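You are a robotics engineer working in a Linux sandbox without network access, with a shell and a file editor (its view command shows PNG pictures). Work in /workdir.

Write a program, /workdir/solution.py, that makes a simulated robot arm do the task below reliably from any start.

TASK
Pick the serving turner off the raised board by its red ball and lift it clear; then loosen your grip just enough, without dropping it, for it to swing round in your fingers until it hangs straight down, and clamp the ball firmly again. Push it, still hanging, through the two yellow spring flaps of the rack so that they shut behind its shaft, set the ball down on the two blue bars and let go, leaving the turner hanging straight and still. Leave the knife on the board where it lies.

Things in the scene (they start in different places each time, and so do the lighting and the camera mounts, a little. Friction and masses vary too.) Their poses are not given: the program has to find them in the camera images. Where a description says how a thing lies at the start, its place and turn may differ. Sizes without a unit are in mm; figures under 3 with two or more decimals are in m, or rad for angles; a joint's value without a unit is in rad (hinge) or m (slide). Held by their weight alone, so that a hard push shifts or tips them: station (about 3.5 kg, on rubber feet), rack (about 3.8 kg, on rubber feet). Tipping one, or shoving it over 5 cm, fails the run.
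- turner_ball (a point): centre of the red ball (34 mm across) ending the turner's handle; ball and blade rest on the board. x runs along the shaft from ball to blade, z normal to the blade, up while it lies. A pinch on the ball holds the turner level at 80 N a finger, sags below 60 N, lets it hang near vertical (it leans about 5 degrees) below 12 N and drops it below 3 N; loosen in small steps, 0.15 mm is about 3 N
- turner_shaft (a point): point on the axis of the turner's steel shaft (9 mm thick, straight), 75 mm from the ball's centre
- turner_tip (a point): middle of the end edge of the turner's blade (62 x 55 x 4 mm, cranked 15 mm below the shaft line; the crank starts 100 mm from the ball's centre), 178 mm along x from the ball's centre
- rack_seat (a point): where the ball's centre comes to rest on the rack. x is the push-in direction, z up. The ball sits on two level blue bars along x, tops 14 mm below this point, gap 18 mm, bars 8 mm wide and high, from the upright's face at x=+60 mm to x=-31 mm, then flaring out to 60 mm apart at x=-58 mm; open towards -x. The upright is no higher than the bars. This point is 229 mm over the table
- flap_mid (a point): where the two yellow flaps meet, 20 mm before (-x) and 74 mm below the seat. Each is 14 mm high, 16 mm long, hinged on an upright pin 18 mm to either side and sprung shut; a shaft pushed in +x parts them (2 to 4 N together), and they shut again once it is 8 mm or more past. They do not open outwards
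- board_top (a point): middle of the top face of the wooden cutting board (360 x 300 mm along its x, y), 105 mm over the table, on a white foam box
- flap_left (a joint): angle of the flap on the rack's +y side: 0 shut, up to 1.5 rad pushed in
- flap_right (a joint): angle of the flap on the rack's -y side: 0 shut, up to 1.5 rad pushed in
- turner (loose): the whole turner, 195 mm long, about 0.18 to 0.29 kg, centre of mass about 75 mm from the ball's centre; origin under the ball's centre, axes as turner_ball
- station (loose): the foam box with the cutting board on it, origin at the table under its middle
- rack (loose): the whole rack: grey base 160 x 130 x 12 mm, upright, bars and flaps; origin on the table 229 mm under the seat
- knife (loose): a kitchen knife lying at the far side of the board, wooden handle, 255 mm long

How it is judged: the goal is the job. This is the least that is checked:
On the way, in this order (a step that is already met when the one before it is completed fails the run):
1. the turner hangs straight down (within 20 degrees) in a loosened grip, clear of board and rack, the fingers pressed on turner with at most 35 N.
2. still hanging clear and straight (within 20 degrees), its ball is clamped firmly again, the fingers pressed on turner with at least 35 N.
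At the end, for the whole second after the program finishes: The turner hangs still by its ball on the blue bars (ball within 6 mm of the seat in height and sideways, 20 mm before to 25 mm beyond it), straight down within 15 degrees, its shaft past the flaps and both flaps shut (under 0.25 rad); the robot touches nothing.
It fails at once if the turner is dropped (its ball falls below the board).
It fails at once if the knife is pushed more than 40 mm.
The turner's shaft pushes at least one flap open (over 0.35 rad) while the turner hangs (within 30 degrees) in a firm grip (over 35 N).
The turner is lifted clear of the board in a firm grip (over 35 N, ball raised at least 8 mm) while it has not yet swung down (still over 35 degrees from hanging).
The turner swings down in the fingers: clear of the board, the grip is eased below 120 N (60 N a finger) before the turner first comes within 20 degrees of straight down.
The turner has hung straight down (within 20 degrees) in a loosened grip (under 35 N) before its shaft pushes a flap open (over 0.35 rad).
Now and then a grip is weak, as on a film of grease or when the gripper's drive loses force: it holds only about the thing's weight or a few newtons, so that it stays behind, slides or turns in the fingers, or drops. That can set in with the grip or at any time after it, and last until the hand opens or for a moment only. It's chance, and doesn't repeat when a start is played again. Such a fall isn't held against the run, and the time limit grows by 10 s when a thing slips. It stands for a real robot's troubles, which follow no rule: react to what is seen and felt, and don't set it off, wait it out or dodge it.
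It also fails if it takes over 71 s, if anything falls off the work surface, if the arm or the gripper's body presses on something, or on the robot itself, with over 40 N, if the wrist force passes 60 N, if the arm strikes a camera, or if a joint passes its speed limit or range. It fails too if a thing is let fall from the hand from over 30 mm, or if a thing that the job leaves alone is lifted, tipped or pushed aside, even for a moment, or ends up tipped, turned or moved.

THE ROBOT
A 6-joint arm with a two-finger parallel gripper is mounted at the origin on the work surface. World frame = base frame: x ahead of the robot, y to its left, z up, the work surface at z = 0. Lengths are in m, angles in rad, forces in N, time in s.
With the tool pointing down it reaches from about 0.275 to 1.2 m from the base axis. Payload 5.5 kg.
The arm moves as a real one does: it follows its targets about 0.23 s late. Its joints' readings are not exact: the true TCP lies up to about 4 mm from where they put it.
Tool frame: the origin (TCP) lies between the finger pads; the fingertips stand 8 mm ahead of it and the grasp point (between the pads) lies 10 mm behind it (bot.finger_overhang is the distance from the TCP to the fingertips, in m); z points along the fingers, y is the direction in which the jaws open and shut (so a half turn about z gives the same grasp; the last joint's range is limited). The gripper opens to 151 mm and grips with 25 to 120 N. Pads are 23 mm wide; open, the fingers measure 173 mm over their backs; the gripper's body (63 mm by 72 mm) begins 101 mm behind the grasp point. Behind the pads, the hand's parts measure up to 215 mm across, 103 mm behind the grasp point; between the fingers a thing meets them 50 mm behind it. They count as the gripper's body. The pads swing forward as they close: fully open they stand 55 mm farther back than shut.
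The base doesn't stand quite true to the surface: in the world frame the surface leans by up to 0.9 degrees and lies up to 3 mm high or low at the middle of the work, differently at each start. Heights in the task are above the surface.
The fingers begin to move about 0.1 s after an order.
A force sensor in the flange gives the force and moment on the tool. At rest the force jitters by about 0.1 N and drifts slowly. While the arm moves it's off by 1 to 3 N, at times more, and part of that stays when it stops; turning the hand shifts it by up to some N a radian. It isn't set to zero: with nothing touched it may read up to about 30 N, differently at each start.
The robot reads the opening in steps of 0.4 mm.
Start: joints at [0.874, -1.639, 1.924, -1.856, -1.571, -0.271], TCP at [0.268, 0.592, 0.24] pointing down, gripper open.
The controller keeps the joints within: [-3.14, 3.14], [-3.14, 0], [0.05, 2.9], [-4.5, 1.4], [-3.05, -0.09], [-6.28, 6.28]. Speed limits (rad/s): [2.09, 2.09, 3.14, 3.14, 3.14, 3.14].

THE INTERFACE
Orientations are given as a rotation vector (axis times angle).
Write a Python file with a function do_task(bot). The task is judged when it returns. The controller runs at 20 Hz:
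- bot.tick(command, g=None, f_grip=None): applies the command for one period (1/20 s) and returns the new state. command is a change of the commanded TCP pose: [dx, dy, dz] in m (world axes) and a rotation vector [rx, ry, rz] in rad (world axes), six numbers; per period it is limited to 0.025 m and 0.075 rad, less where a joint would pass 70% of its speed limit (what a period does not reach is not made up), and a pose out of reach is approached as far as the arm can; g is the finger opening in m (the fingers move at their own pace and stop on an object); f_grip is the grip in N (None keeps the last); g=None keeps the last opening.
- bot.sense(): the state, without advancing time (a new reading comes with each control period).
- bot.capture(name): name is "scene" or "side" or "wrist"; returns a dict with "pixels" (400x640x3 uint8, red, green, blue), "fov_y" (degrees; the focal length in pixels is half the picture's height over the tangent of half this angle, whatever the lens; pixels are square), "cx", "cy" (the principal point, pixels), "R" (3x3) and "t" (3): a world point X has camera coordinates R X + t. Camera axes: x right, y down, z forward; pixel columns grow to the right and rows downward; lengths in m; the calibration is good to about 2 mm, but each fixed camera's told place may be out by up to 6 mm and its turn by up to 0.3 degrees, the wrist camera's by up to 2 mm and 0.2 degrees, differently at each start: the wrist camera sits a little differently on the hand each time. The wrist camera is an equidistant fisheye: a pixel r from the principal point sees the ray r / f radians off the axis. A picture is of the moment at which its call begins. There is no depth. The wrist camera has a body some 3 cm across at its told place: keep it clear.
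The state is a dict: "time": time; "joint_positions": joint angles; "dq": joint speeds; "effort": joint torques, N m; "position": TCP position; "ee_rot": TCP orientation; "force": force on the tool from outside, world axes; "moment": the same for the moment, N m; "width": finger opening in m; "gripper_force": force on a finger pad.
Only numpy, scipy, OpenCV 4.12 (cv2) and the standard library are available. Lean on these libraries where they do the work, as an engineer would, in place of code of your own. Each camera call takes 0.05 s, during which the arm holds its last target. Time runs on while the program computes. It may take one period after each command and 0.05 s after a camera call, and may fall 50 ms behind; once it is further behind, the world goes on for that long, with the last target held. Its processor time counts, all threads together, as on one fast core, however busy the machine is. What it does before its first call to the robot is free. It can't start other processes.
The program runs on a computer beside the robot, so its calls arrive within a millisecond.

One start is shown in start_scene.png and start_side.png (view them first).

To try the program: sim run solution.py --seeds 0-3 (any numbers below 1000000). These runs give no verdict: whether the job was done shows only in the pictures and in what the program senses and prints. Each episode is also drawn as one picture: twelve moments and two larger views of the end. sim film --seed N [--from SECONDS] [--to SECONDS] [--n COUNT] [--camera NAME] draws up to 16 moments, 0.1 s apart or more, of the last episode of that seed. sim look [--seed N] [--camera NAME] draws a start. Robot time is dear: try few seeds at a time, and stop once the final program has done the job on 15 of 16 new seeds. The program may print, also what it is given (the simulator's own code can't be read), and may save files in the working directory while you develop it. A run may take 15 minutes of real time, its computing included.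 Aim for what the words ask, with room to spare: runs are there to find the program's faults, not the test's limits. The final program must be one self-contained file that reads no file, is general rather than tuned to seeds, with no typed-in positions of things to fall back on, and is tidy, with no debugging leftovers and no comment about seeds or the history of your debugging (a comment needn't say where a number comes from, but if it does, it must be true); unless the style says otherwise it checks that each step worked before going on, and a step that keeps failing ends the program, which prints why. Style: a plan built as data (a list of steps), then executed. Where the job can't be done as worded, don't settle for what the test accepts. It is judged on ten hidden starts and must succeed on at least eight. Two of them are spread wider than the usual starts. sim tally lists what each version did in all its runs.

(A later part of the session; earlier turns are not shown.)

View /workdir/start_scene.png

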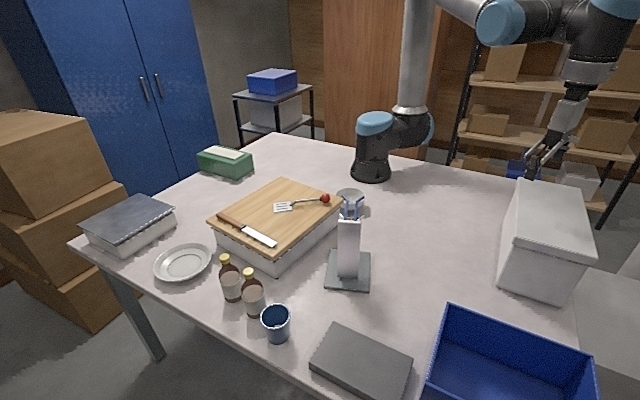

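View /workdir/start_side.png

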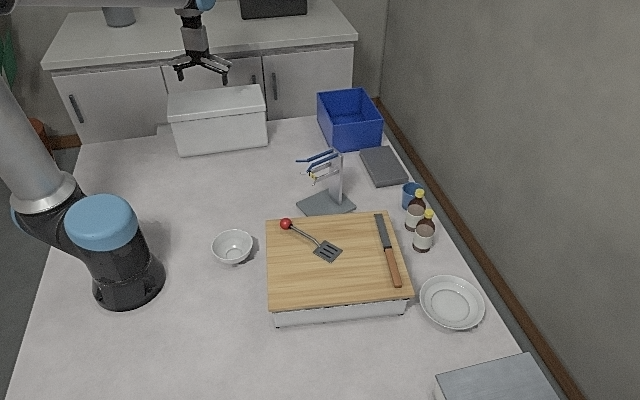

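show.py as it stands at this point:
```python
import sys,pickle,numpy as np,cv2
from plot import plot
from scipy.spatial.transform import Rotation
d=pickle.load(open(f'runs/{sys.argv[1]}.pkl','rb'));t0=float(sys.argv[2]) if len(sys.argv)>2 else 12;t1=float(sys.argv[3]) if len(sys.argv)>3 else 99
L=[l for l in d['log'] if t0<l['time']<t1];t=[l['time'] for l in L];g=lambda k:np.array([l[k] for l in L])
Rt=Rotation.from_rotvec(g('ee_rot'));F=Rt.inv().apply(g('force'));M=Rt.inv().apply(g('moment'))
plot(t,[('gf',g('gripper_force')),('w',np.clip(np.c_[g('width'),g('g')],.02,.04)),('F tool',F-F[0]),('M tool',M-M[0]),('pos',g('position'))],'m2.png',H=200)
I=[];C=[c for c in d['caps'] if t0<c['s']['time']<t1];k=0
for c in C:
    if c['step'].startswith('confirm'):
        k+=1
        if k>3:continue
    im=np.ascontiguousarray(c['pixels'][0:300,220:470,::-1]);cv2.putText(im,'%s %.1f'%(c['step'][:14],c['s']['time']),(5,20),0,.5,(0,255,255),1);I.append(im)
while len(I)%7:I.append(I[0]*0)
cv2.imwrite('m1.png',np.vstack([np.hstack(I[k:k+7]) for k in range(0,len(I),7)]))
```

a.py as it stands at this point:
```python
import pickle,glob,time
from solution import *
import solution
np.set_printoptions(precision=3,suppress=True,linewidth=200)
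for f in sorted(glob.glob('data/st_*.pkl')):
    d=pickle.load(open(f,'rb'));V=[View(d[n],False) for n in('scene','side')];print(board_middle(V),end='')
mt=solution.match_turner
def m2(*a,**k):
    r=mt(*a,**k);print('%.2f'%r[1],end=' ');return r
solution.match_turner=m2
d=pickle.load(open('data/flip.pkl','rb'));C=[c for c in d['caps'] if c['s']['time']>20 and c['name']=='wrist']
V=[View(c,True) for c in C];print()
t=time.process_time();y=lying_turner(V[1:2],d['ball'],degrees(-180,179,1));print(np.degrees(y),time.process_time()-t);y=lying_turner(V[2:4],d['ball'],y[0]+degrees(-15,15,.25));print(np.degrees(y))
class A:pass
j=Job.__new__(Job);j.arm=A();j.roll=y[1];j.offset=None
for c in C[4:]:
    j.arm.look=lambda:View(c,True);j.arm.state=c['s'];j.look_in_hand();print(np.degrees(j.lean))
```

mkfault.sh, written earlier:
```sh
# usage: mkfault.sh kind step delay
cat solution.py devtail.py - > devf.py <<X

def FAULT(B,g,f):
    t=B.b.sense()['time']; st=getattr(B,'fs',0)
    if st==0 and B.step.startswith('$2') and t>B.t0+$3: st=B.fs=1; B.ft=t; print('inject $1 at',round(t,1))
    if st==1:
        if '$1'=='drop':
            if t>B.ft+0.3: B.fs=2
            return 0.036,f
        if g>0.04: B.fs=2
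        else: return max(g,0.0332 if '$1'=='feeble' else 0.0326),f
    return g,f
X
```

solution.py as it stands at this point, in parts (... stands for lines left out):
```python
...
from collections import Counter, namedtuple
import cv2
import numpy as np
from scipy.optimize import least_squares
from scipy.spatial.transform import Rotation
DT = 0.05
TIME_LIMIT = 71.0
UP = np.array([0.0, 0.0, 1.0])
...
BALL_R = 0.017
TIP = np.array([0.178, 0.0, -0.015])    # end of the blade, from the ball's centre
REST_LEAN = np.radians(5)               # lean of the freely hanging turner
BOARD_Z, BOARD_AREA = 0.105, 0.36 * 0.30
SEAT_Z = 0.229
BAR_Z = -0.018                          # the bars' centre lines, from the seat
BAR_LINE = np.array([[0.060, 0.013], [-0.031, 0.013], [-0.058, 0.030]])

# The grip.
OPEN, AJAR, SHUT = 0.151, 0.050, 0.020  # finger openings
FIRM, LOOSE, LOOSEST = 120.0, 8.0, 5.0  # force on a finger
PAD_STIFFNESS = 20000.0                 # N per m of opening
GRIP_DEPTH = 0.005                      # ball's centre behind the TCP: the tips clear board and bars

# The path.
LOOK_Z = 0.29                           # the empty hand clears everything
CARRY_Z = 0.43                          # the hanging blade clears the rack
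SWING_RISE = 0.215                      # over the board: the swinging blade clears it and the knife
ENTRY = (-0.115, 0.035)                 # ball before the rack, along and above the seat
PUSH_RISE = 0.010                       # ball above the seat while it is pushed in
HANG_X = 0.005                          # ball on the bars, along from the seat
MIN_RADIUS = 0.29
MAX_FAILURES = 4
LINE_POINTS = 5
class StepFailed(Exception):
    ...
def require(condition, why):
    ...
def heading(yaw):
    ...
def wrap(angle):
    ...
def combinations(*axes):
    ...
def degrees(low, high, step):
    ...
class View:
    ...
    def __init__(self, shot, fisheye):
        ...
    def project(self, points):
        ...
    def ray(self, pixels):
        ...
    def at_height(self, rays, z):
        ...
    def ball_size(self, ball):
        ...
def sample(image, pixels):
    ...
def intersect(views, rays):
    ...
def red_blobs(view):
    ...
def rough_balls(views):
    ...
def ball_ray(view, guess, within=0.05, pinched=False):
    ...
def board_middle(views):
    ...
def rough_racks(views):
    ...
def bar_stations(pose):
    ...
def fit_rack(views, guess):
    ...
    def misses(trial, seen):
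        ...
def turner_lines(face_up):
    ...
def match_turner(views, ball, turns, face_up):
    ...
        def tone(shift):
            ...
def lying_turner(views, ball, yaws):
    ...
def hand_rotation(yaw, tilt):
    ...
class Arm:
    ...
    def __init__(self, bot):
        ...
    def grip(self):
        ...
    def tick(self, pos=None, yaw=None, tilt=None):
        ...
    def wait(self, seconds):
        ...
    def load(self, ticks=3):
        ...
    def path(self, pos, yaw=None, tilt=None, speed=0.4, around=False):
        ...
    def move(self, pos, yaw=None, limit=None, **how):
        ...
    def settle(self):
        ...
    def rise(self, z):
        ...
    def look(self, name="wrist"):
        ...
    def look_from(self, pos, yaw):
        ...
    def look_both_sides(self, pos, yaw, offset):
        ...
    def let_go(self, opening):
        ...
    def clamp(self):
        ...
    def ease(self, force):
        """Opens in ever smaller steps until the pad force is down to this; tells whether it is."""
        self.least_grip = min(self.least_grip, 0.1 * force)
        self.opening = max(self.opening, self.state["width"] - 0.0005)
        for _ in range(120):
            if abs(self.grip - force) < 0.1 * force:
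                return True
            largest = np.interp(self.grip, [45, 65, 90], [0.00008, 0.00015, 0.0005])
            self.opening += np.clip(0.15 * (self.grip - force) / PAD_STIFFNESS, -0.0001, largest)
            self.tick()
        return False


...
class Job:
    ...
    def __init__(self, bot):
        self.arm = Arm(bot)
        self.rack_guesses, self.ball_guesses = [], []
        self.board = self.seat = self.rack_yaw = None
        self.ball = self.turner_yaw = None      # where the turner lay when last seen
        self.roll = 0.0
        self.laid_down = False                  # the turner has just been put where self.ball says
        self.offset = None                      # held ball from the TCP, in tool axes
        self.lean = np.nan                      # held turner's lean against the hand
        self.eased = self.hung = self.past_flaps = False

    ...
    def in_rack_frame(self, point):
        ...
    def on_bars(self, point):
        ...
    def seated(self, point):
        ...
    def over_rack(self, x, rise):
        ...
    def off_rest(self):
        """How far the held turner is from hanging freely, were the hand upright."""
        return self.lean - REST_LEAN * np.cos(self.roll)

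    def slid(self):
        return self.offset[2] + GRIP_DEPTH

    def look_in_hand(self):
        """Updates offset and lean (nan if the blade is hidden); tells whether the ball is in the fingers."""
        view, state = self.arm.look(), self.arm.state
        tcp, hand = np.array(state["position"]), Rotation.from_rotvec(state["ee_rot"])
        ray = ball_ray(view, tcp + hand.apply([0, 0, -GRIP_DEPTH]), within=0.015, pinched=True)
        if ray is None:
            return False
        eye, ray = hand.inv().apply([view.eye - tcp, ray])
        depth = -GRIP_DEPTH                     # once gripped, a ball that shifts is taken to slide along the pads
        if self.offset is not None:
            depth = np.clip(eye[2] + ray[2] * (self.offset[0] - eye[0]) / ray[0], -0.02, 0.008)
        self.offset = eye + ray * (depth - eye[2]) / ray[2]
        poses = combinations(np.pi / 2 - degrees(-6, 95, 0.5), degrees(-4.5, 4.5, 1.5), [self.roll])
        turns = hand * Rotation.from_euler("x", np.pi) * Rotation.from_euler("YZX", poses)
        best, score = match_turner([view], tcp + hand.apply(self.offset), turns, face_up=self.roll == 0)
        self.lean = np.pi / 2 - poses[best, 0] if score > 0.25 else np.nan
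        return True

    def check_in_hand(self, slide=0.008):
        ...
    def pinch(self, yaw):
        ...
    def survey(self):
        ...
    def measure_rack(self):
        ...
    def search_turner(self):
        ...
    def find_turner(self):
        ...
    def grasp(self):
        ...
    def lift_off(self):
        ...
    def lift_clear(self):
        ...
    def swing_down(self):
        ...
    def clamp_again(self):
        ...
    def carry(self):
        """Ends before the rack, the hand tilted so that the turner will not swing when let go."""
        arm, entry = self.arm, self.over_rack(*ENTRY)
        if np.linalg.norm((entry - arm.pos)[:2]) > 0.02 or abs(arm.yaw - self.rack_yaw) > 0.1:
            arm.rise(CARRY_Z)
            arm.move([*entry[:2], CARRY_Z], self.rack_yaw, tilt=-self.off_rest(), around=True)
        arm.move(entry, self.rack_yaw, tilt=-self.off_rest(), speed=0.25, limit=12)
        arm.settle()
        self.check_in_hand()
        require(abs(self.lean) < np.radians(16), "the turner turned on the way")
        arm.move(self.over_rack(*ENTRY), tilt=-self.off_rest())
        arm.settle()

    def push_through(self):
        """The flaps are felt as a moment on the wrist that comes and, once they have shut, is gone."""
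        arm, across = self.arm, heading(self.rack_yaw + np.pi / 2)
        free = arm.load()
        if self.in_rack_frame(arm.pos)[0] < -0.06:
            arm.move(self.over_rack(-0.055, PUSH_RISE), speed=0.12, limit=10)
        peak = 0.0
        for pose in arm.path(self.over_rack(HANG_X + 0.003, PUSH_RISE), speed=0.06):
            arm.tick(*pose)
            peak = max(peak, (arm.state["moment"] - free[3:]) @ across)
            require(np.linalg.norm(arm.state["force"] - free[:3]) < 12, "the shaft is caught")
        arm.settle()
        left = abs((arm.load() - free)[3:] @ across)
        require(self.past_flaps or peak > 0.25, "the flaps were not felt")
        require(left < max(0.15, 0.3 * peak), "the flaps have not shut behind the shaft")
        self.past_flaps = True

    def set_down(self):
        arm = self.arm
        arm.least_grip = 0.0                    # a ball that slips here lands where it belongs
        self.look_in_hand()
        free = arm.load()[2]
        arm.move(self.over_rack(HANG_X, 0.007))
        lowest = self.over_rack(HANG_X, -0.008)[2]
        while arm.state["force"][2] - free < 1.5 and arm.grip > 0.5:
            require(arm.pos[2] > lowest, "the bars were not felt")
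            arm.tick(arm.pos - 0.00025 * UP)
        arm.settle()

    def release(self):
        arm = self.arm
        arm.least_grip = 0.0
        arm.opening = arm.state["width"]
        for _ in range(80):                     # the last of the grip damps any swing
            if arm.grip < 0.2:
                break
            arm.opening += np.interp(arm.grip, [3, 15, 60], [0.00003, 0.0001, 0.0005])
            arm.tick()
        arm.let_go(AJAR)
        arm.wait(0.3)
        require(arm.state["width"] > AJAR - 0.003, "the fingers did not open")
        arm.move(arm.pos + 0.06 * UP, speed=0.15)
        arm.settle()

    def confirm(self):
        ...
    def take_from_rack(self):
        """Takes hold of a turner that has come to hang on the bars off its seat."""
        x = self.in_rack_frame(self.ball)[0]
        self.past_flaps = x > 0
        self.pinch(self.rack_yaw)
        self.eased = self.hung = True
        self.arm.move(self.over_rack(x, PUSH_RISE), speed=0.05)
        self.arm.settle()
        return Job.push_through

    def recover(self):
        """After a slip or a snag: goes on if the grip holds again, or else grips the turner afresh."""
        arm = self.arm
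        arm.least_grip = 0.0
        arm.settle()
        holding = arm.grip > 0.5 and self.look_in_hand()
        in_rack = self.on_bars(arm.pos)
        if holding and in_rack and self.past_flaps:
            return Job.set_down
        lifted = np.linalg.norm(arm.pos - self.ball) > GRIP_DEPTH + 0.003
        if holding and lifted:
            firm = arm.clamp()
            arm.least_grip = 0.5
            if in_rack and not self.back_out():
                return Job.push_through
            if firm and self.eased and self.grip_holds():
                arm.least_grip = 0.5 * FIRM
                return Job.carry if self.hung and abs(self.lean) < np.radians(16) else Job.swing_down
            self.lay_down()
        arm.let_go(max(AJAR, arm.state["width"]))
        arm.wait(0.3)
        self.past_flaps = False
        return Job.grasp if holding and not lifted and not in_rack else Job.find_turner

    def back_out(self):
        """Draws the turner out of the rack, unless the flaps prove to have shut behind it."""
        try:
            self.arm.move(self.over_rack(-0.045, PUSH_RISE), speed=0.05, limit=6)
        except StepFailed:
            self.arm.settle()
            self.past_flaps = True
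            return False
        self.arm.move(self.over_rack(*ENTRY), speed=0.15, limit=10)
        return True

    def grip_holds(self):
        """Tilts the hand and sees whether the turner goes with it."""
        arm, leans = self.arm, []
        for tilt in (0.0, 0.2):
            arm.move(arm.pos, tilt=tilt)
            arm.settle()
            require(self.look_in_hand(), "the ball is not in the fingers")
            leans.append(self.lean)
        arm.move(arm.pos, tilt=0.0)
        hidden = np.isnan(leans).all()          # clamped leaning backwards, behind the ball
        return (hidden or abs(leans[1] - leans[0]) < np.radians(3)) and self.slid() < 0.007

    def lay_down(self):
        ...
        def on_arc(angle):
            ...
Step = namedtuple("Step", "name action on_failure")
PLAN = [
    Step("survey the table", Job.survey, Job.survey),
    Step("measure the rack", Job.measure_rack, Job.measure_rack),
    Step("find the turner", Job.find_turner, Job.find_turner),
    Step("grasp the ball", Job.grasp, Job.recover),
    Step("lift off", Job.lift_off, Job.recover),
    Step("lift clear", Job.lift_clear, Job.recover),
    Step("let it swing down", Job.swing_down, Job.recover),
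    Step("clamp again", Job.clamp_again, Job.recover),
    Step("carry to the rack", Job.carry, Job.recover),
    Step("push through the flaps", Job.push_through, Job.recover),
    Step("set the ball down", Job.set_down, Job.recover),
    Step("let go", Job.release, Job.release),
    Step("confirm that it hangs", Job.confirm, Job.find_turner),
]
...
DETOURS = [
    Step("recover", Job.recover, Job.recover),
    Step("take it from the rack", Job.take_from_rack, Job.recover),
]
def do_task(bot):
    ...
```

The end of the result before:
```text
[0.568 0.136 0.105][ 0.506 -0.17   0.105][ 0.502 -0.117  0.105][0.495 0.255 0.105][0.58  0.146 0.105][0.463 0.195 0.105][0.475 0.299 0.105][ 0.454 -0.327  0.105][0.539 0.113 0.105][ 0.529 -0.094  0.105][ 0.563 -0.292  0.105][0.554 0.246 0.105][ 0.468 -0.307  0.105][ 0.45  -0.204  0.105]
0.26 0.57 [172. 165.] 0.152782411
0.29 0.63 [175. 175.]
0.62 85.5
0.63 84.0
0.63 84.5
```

```bash
cd /workdir; bash mkfault.sh drop "let it swing" 3.2; sim run devf.py --seeds 5-6;  bash mkfault.sh weak "carry" 2.0; sim run devf.py --seeds 11; bash mkfault.sh drop "push" 2.3; sim run devf.py --seeds 12;  bash mkfault.sh weak "push" 2.0; sim run devf.py --seeds 13
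```

```text
seed 5: ran (53.52 s, 0.37 s of it while the program computed)
  peaks (forces smoothed over 0.04 s; joint_speed as a share of its limit): {'wrist_N': 15.08, 'joint_speed': 0.45}
  printed:
    inject drop at 18.9
    19.7 s: 'clamp again' failed: the fingers did not clamp the ball again
    The turner hangs on the rack.
    107cf8ac |survetab@0.0 |measurac@0.4 |findtur@4.0 |graspbal@9.0 87.0(0.73,y0.5,s-0.0) |liftoff@12.2 86.5(0.78,y0.8,s-1.3) |liftcle@13.5 86.5(0.77,y0.6,s-1.3) |letdow@15.7 6.5(0.67,y0.3,s5.3) |clampaga@19.1 |recovrec@19.7 |findtur@20.2 |graspbal@25.4 87.0(0.75,y0.3,s-0.0) |liftoff@28.6 86.5(0.76,y0.9,s-1.0) |liftcle@29.9 86.5(0.75,y0.6,s-1.8) |letdow@32.1 8.0(0.61,y0.4,s-3.2) |clampaga@35.6 9.0(0.60,y0.6,s-2.0) |carryrac@36.3 9.5(0.63,y0.9,s-1.7) |pushfla@41.7 |setdow@44.7 -6.0(0.51,y0.6,s-1.1) |letgo@46.5 |confihan@51.2
    seat [562.9 291.9 231. ] yaw -21 ball [ 343.9 -254.8  115.2] roll 0.0 end [4.5 0.3 0. ] mean 4.56 ptp 0.08 0.08
seed 6: ran (51.53 s, 0.38 s of it while the program computed)
  peaks (forces smoothed over 0.04 s; joint_speed as a share of its limit): {'wrist_N': 16.71, 'joint_speed': 0.44}
  printed:
    inject drop at 19.5
    19.7 s: 'let it swing down' failed: the grip gave way
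    The turner hangs on the rack.
    0e2435a9 |survetab@0.0 |measurac@0.4 |findtur@4.8 |graspbal@9.8 87.0(0.73,y0.5,s-0.0) |liftoff@12.9 86.5(0.76,y0.8,s-0.8) |liftcle@14.1 86.5(0.76,y0.8,s-0.6) |letdow@16.3 |recovrec@19.7 |findtur@20.2 |graspbal@25.3 87.0(0.75,y0.8,s-0.0) |liftoff@28.3 87.0(0.76,y0.7,s0.5) |liftcle@29.6 87.0(0.76,y0.5,s0.4) |letdow@31.7 7.0(0.75,y0.5,s-1.2) |clampaga@35.5 9.0(0.76,y0.5,s0.2) |carryrac@36.1 9.0(0.77,y0.3,s0.2) |pushfla@40.4 |setdow@43.4 -5.5(0.54,y0.7,s0.4) |letgo@45.2 |confihan@49.2
    seat [ 465.6 -154.5  233.2] yaw -8 ball [367.6 267.3 128. ] roll 0.0 end [4.9 0.7 0. ] mean 4.94 ptp 0.07 0.07
seed 5 drawn, picture: /workdir/pics/film_38_5.png
seed 6 drawn, picture: /workdir/pics/film_38_6.png
2 run
seed 11: ran (62.79 s, 0.34 s of it while the program computed)
  peaks (forces smoothed over 0.04 s; joint_speed as a share of its limit): {'wrist_N': 17.64, 'joint_speed': 0.53}
  printed:
    inject weak at 24.9
    25.1 s: 'carry to the rack' failed: the grip gave way
    The turner hangs on the rack.
    0f24d0d1 |survetab@0.0 |measurac@0.4 |findtur@5.2 |graspbal@11.6 86.0(0.76,y0.9,s-0.0) |liftoff@14.7 86.0(0.79,y0.9,s-0.1) |liftcle@16.0 85.5(0.73,y0.7,s-1.2) |letdow@18.5 5.0(0.66,y0.4,s-2.8) |clampaga@22.2 7.0(0.67,y0.3,s-1.5) |carryrac@22.8 |recovrec@25.1 6.0(0.73,y0.5,s-3.3) |findtur@33.2 |graspbal@36.4 86.5(0.77,y0.7,s-0.0) |liftoff@39.6 86.0(0.78,y0.7,s-0.5) |liftcle@40.8 86.0(0.73,y0.5,s-0.6) |letdow@43.0 5.0(0.66,y0.6,s-2.2) |clampaga@46.6 6.5(0.66,y0.5,s-0.6) |carryrac@47.3 6.0(0.74,y0.5,s-0.8) |pushfla@52.2 |setdow@55.3 -5.5(0.51,y0.9,s-1.0) |letgo@56.6 |confihan@60.5
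    seat [ 408.2 -248.6  226.2] yaw -17 ball [359.5 333.4 116.3] roll 0.0 end [ 4.1  0.9 -0. ] mean 4.06 ptp 0.12 0.12
seed 11 drawn, picture: /workdir/pics/film_39_11.png
1 run
seed 12: ran (35.92 s, 0.42 s of it while the program computed)
  peaks (forces smoothed over 0.04 s; joint_speed as a share of its limit): {'wrist_N': 17.81, 'joint_speed': 0.48}
  printed:
    inject drop at 28.8
    29.0 s: 'push through the flaps' failed: the grip gave way
    The turner hangs on the rack.
    11181e1b |survetab@0.0 |measurac@0.4 |findtur@4.0 |graspbal@8.9 87.0(0.75,y0.1,s-0.0) |liftoff@11.9 87.0(0.77,y0.2,s0.2) |liftcle@13.2 87.0(0.74,y0.3,s1.1) |letdow@15.6 12.0(0.62,y0.4,s-0.3) 9.0(0.59,y0.4,s-0.3) |clampaga@21.4 10.5(0.62,y0.5,s1.3) |carryrac@22.0 10.5(0.69,y0.3,s6.1) |pushfla@26.4 |recovrec@29.0 |findtur@29.6 |confihan@33.6
    seat [509.  152.5 230.8] yaw -18 ball [511.7 151.1 227.9] roll 0.0 end [ 4.3 -1.1 -0. ] mean 4.28 ptp 0.07 0.07
seed 12 drawn, picture: /workdir/pics/film_40_12.png
1 run
seed 13: ran (44.86 s, 0.46 s of it while the program computed)
  peaks (forces smoothed over 0.04 s; joint_speed as a share of its limit): {'wrist_N': 16.9, 'joint_speed': 0.41}
  printed:
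    inject weak at 27.3
    27.5 s: 'push through the flaps' failed: the grip gave way
    30.8 s: 'recover' failed: the grip gave way
    36.4 s: 'find the turner' failed: the ball is hidden
    38.3 s: 'find the turner' failed: the ball is not where it seemed to be
    39.6 s: 'find the turner' failed: the ball is not where it seemed to be
    43.5 s: 'find the turner' failed: the ball is hidden
    Giving up: 'find the turner' failed 4 times.
    0da6ef5f |survetab@0.0 |measurac@0.4 |findtur@4.0 |graspbal@8.4 86.5(0.74,y1.0,s-0.0) |liftoff@11.5 86.5(0.76,y1.0,s-0.4) |liftcle@12.8 86.0(0.75,y0.9,s-0.2) |letdow@14.9 12.0(0.61,y0.9,s-2.1) 9.5(0.60,y1.0,s-2.3) |clampaga@20.5 12.0(0.60,y1.0,s-0.6) |carryrac@21.1 12.0(0.68,y1.3,s-0.6) |pushfla@25.2 |recovrec@27.5 -6.0(0.56,y1.2,s-1.7) |recovrec@30.8 |findtur@31.5 |findtur@36.5 |findtur@38.4 |findtur@39.7
    seat [618.6 205.9 231.3] yaw -23 ball [495.1 -68.7 123. ] roll 0.0 end None 
seed 13 drawn, picture: /workdir/pics/film_41_13.png
1 run
```

```bash
cd /workdir; python3 show.py 0da6ef5f 24.5 32;  python3 show.py 0da6ef5f 24.5 44; cp m1.png m3.png; python3 show.py 0da6ef5f 24.5 32; sim film --seed 13 --from 27 --to 32 --n 12 --camera side
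```

View /workdir/m2.png

View /workdir/m3.png

```text
picture: /workdir/pics/part_2_13.png
```

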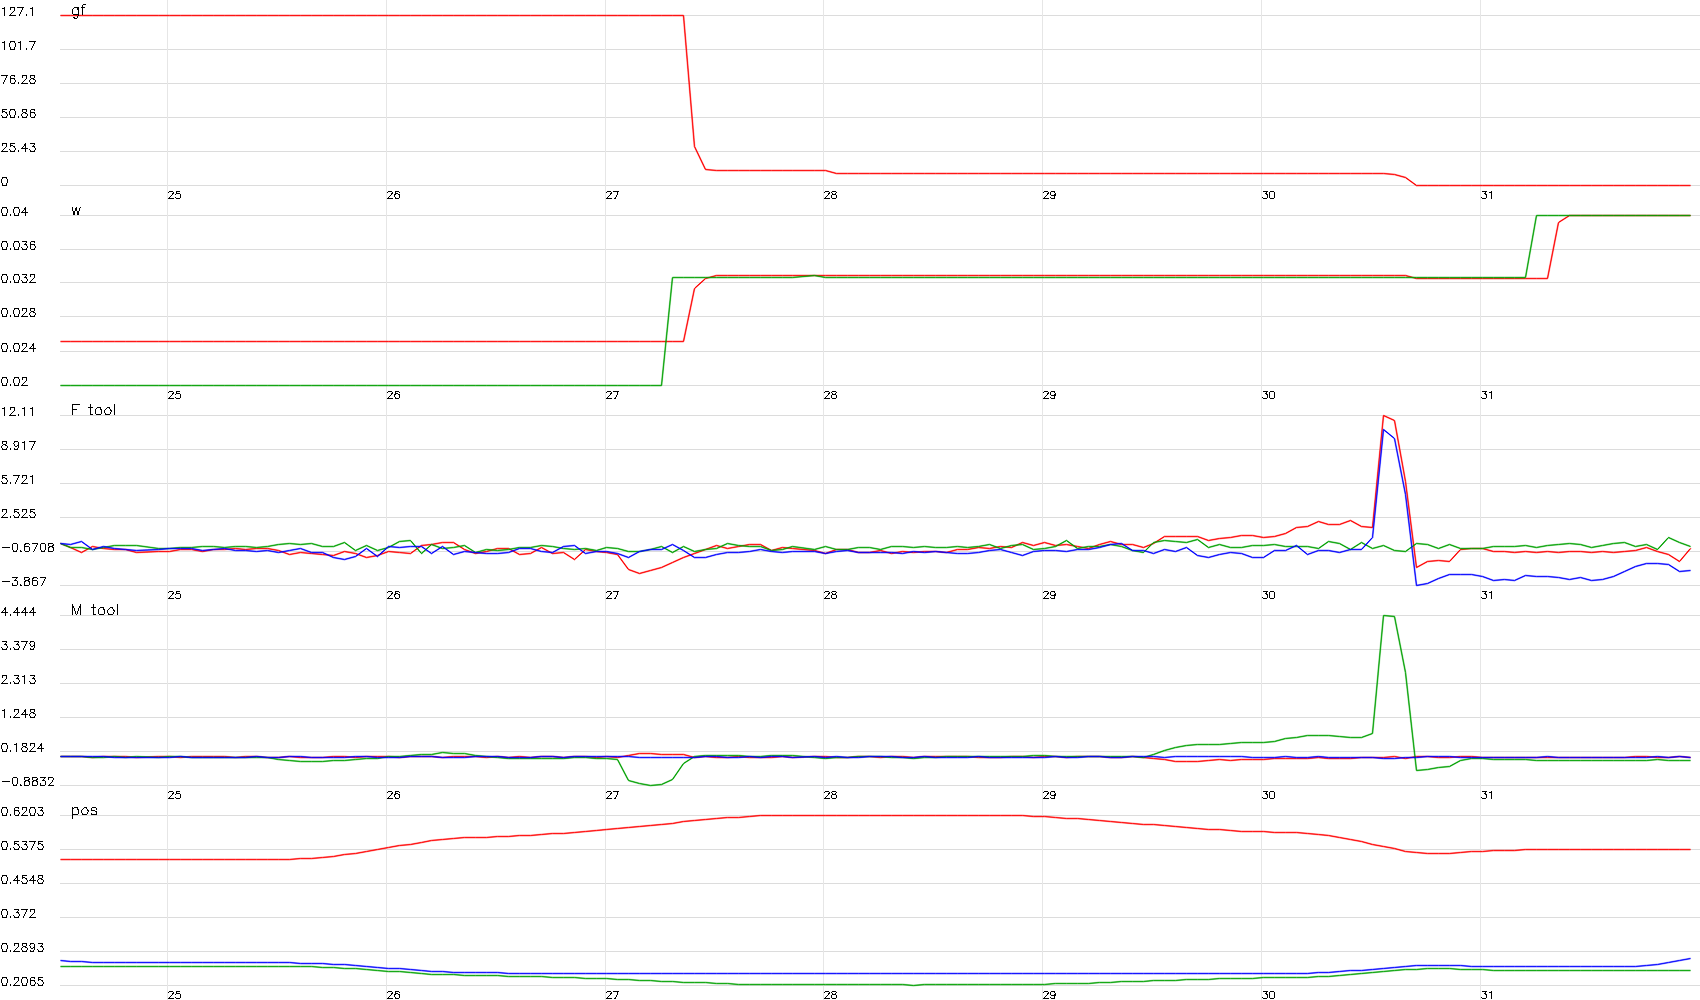

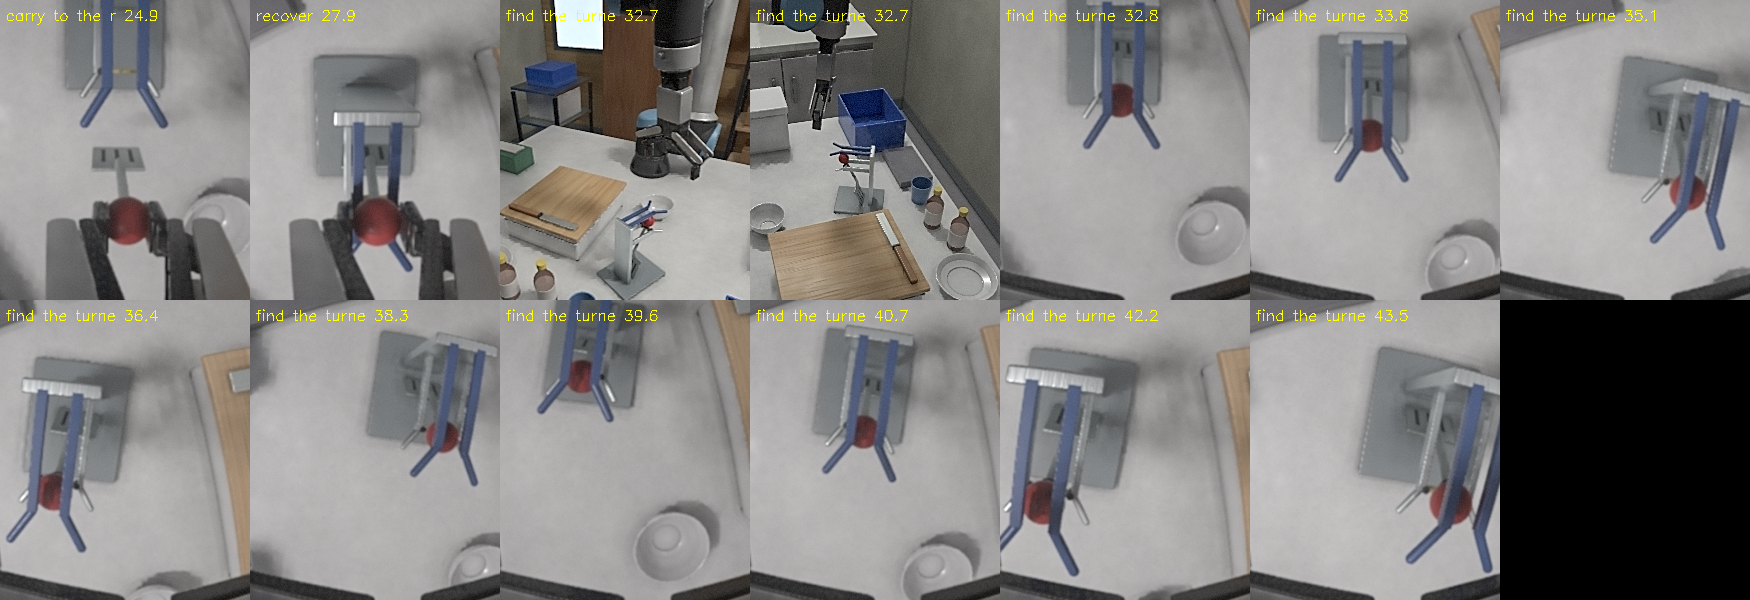

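```bash
cd /workdir; python3 - <<'E'
s=open('solution.py').read()
def rep(a,b,n=1):
    global s
    assert s.count(a)==n,(a,s.count(a))
    s=s.replace(a,b)
a=s.index("    def push_through");b=s.index("    def set_down")
s=s[:a]+'''    def push_through(self):
        """The flaps are felt as a moment on the wrist that comes and, once they have shut, is gone."""
        arm, felt = self.arm, self.past_flaps
        if self.in_rack_frame(arm.pos)[0] < -0.06:
            arm.move(self.over_rack(-0.055, PUSH_RISE), speed=0.12, limit=10)
        for pose in arm.path(self.over_rack(HANG_X + 0.003, PUSH_RISE), speed=0.06):
            arm.tick(*pose)
            felt = felt or self.flap_moment() > 0.3
            if felt:                            # the shaft may be through already, so only a drop stops the push
                arm.least_grip = LEAST_GRIP
            require(np.linalg.norm(arm.state["force"] - self.free_load[:3]) < 12, "the shaft is caught")
        arm.settle()
        require(felt, "the flaps were not felt")
        require(abs(self.flap_moment(arm.load())) < 0.18, "the flaps have not shut behind the shaft")
        self.past_flaps = True

'''+s[b:]
rep('''        arm.move(self.over_rack(*ENTRY), tilt=-self.off_rest())
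        arm.settle()
''','''        arm.move(self.over_rack(*ENTRY), tilt=-self.off_rest())
        arm.settle()
        self.free_load = arm.load()
''')
rep('''        self.arm.move(self.over_rack(x, PUSH_RISE), speed=0.05)
        self.arm.settle()
''','''        self.arm.move(self.over_rack(x, PUSH_RISE), speed=0.05)
        self.arm.settle()
        self.free_load = self.arm.load()
''')
rep('''        self.eased = self.hung = self.past_flaps = False
''','''        self.free_load = np.zeros(6)            # wrist force and moment before the flaps are touched
        self.eased = self.hung = self.past_flaps = False
''')
rep('''    def look_in_hand(self):''','''    def flap_moment(self, load=None):
        """Moment of the flaps on the wrist, positive while they push the shaft outwards."""
        moment = self.arm.state["moment"] if load is None else load[3:]
        return (moment - self.free_load[3:]) @ heading(self.rack_yaw + np.pi / 2)

    def look_in_hand(self):''')
a=s.index("    def back_out");b=s.index("    def grip_holds")
s=s[:a]+'''    def back_out(self):
        """Draws the turner out of the rack, unless the flaps prove to have shut behind it."""
        arm = self.arm
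        if self.in_rack_frame(arm.pos)[0] > -0.05:
            for pose in arm.path(self.over_rack(-0.055, PUSH_RISE), speed=0.05):
                arm.tick(*pose)
                if self.flap_moment() < -0.25:
                    self.past_flaps = True
                    return False
        arm.move(self.over_rack(*ENTRY), speed=0.15, limit=10)
        return True

'''+s[b:]
rep('''        in_rack = self.on_bars(arm.pos)
''','''        x, y, z = self.in_rack_frame(arm.pos)
        in_rack = ENTRY[0] + 0.01 < x < 0.06 and abs(y) < 0.02 and abs(z) < ENTRY[1]
''')
rep("arm.least_grip = 0.5\n","arm.least_grip = LEAST_GRIP\n")
s=s.replace("arm.grip > 0.5","arm.grip > LEAST_GRIP")
rep("PAD_STIFFNESS =","LEAST_GRIP = 0.5                        # below this nothing is between the pads\nPAD_STIFFNESS =")
rep("min(self.least_grip, 0.1 * force)","LEAST_GRIP")
open('solution.py','w').write(s)
E
cat > a.py <<'E'
import pickle,glob
from solution import *
for f in sorted(glob.glob('runs/*.pkl')):
    d=pickle.load(open(f,'rb'));L=d['log'];i=[k for k,l in enumerate(L) if l['step'].startswith('set')]
    if not i: continue
    P=[];k=i[0]-1
    while L[k]['step'].startswith('push'):P.insert(0,L[k]);k-=1
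    M=np.array([l['moment']@heading(d['yaw']+np.pi/2) for l in P]);M-=M[:3].mean();S=[l['force'][2] for l in L if l['step'].startswith(('set','let go'))]
    print(f,'peak %.2f pre %.2f left %.3f'%(M.max(),M[:30].max(),M[-3:].mean()),'setdown %.1f'%(max(S)-S[0]))
E
python3 a.py; bash mkfault.sh weak "push" 1.85; sim run devf.py --seeds 13; bash mkfault.sh weak "push" 1.65; sim run devf.py --seeds 13
```

```text
runs/0d3661ef.pkl peak 0.88 pre 0.14 left 0.006 setdown 7.3
runs/0d65d9d3.pkl peak 0.87 pre 0.13 left -0.010 setdown 14.3
runs/0e2435a9.pkl peak 0.89 pre 0.12 left -0.019 setdown 8.1
runs/0f1ed023.pkl peak 0.87 pre 0.12 left -0.006 setdown 7.0
runs/0f24d0d1.pkl peak 0.88 pre 0.12 left -0.009 setdown 8.1
runs/0f5d7fd7.pkl peak 0.89 pre 0.11 left -0.005 setdown 8.8
runs/0fbc85df.pkl peak 0.86 pre 0.11 left -0.032 setdown 8.1
runs/0fd0b73a.pkl peak 0.88 pre 0.12 left -0.004 setdown 12.3
runs/0fdd91ae.pkl peak 0.89 pre 0.14 left -0.007 setdown 8.2
runs/105f04a7.pkl peak 0.87 pre 0.17 left -0.012 setdown 16.5
runs/107cf8ac.pkl peak 0.88 pre 0.15 left -0.001 setdown 8.3
seed 13: ran (36.53 s, 0.33 s of it while the program computed)
  peaks (forces smoothed over 0.04 s; joint_speed as a share of its limit): {'wrist_N': 16.94, 'joint_speed': 0.41}
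  printed:
    inject weak at 27.4
    The turner hangs on the rack.
    0da6ef5f |survetab@0.0 |measurac@0.3 |findtur@4.0 |graspbal@8.4 87.0(0.75,y1.1,s-0.0) |liftoff@11.4 86.5(0.76,y1.1,s0.1) |liftcle@12.7 86.0(0.75,y1.0,s-0.0) |letdow@14.8 11.5(0.61,y1.0,s-1.9) 9.5(0.60,y0.9,s-1.9) |clampaga@20.4 12.0(0.60,y1.0,s-0.3) |carryrac@21.1 11.5(0.67,y1.3,s-0.3) |pushfla@25.5 |setdow@28.4 -5.5(0.55,y1.3,s-1.5) |letgo@30.2 |confihan@34.2
    seat [618.6 205.9 231.3] yaw -23 ball [495.1 -68.8 123.1] roll 0.0 end [5.2 0.5 0. ] mean 5.19 ptp 0.13 0.13
seed 13 drawn, picture: /workdir/pics/film_42_13.png
1 run
seed 13: ran (73.93 s, 0.38 s of it while the program computed)
  peaks (forces smoothed over 0.04 s; joint_speed as a share of its limit): {'wrist_N': 16.78, 'joint_speed': 0.41}
  printed:
    inject weak at 27.3
    28.5 s: 'push through the flaps' failed: the flaps have not shut behind the shaft
    45.6 s: 'grasp the ball' failed: the fingers did not close firmly on the ball
    The turner hangs on the rack.
    0da6ef5f |survetab@0.0 |measurac@0.4 |findtur@4.1 |graspbal@8.5 87.0(0.75,y1.2,s-0.0) |liftoff@11.5 86.5(0.76,y1.1,s0.2) |liftcle@12.8 86.5(0.75,y1.0,s0.6) |letdow@14.9 11.5(0.61,y1.0,s-1.7) 9.5(0.59,y0.9,s-1.8) |clampaga@20.5 12.0(0.60,y1.0,s-0.2) |carryrac@21.2 11.5(0.67,y1.2,s-0.0) |pushfla@25.6 |recovrec@28.5 -5.5(0.54,y1.4,s-1.9) |findtur@39.3 |graspbal@42.5 |recovrec@45.6 90.0(0.72,y1.1,s-0.0) |graspbal@46.2 90.0(0.71,y1.3,s-0.0) |liftoff@47.1 87.5(0.75,y1.3,s0.7) |liftcle@48.3 87.0(0.72,y1.3,s-0.5) |letdow@50.5 11.0(0.61,y1.0,s-2.0) 9.5(0.59,y1.0,s-1.9) |clampaga@55.9 11.5(0.59,y1.3,s-0.6) |carryrac@56.6 8.5(0.62,y1.2,s5.3) |pushfla@61.3 |setdow@64.1 -6.0(0.53,y1.4,s5.4) |letgo@66.4 |confihan@71.6
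    seat [618.6 205.9 231.3] yaw -23 ball [389.6 -70.9 122.1] roll 0.0 end [ 5.8  0.5 -0. ] mean 5.88 ptp 0.07 0.07
seed 13 drawn, picture: /workdir/pics/film_43_13.png
1 run
```

```bash
cd /workdir; python3 - <<'E'
s=open('solution.py').read()
def rep(a,b,n=1):
    global s
    assert s.count(a)==n,(a,s.count(a))
    s=s.replace(a,b)
rep("[0.00008, 0.00015, 0.0005]","[0.0001, 0.00015, 0.0005]")
rep('''        for _ in range(80):                     # the last of the grip damps any swing
            if arm.grip < 0.2:
                break
''','''        while arm.grip > 0.2 and arm.opening < 2 * BALL_R + 0.0003:     # slowly: the pads damp any swing
''')
open('solution.py','w').write(s)
s=open('mkfault.sh').read()
rep("        if g>0.04: B.fs=2","        if g>0.04 or ('$1'=='blip' and t>B.ft+0.35): B.fs=2")
open('mkfault.sh','w').write(s)
E
bash mkfault.sh blip "carry" 1.5; sim run devf.py --seeds 14; bash mkfault.sh drop "push" 1.45; sim run devf.py --seeds 15
```

```text
seed 14: ran (63.44 s, 0.39 s of it while the program computed)
  peaks (forces smoothed over 0.04 s; joint_speed as a share of its limit): {'wrist_N': 16.3, 'joint_speed': 0.5}
  printed:
    inject blip at 23.7
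    23.9 s: 'carry to the rack' failed: the grip gave way
    The turner hangs on the rack.
    0f90147e |survetab@0.0 |measurac@0.4 |findtur@5.1 |graspbal@11.0 87.0(0.72,y0.1,s-0.0) |liftoff@14.1 86.0(0.75,y0.1,s0.4) |liftcle@15.4 86.0(0.73,y0.6,s0.5) |letdow@17.9 9.0(0.56,y0.4,s-1.6) |clampaga@21.5 10.0(0.59,y0.4,s0.1) |carryrac@22.1 |recovrec@23.9 8.5(0.57,y0.3,s8.2) 8.5(0.56,y0.3,s8.5) 8.0(0.56,y0.3,s9.1) |findtur@34.2 |graspbal@37.3 86.5(0.74,y0.7,s-0.0) |liftoff@40.4 87.0(0.76,y0.7,s0.5) |liftcle@41.7 85.5(0.74,y0.8,s0.7) |letdow@43.9 9.5(0.56,y0.5,s-1.3) |clampaga@47.4 8.5(0.56,y0.6,s0.4) |carryrac@48.0 9.5(0.60,y0.3,s-0.1) |pushfla@52.7 |setdow@55.6 16.0(0.40,y0.5,s-0.1) |letgo@57.1 |confihan@61.1
    seat [ 568.2 -216.1  230.5] yaw -15 ball [454.7 240.7 120.2] roll 0.0 end [ 4.6  0.5 -0. ] mean 4.56 ptp 0.09 0.09
seed 14 drawn, picture: /workdir/pics/film_44_14.png
1 run
seed 15: stopped at 81.00 s: out of time (81.0 s, 0.47 s of it while the program computed)
  peaks (forces smoothed over 0.04 s; joint_speed as a share of its limit): {'wrist_N': 57.61, 'joint_speed': 0.44}
  printed:
    14.6 s: 'lift off' failed: the ball has slid down the pads
    24.5 s: 'grasp the ball' failed: the fingers did not close firmly on the ball
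    inject drop at 39.6
    39.9 s: 'push through the flaps' failed: the grip gave way
    63.0 s: 'carry to the rack' failed: the grip gave way
    0e40a7db |survetab@0.0 |measurac@0.4 |findtur@5.1 |graspbal@10.3 87.5(0.72,y-1.5,s-0.0) |liftoff@13.3 81.0(0.78,y-1.6,s3.7) |recovrec@14.6 81.0(0.79,y-1.6,s3.5) |findtur@18.4 |graspbal@21.5 |recovrec@24.5 88.0(0.71,y-1.3,s-0.0) |graspbal@25.0 88.0(0.72,y-1.3,s-0.0) |liftoff@25.9 86.5(0.75,y-1.4,s0.5) |liftcle@27.2 86.5(0.76,y-1.5,s-0.0) |letdow@29.2 1.0(0.45,y-1.4,s-1.1) |clampaga@32.7 2.5(0.46,y-1.3,s0.6) |carryrac@33.4 2.0(0.40,y-1.6,s1.3) |pushfla@38.1 |recovrec@39.9 |findtur@40.6 |graspbal@46.5 92.0(0.70,y-1.3,s-0.0) |liftoff@51.8 92.0(0.71,y-1.3,s0.3) |liftcle@53.1 53.0(0.32,y-2.2,s-8.5) |letdow@56.7 9.0(0.30,y-1.8,s-6.3) |clampaga@60.8 -4.5(0.31,y-2.3,s-5.1) |carryrac@61.5 |recovrec@63.0 |findtur@63.9 |graspbal@71.3 85.0(0.49,y-2.1,s-0.0) |liftoff@76.7 88.5(0.65,y-2.5,s-0.5) |liftcle@78.0
    seat [ 454.2 -209.8  224.8] yaw -7 ball [237.3 151.6  11.3] roll 0.0 end None 
seed 15 drawn, picture: /workdir/pics/film_45_15.png
1 run
```

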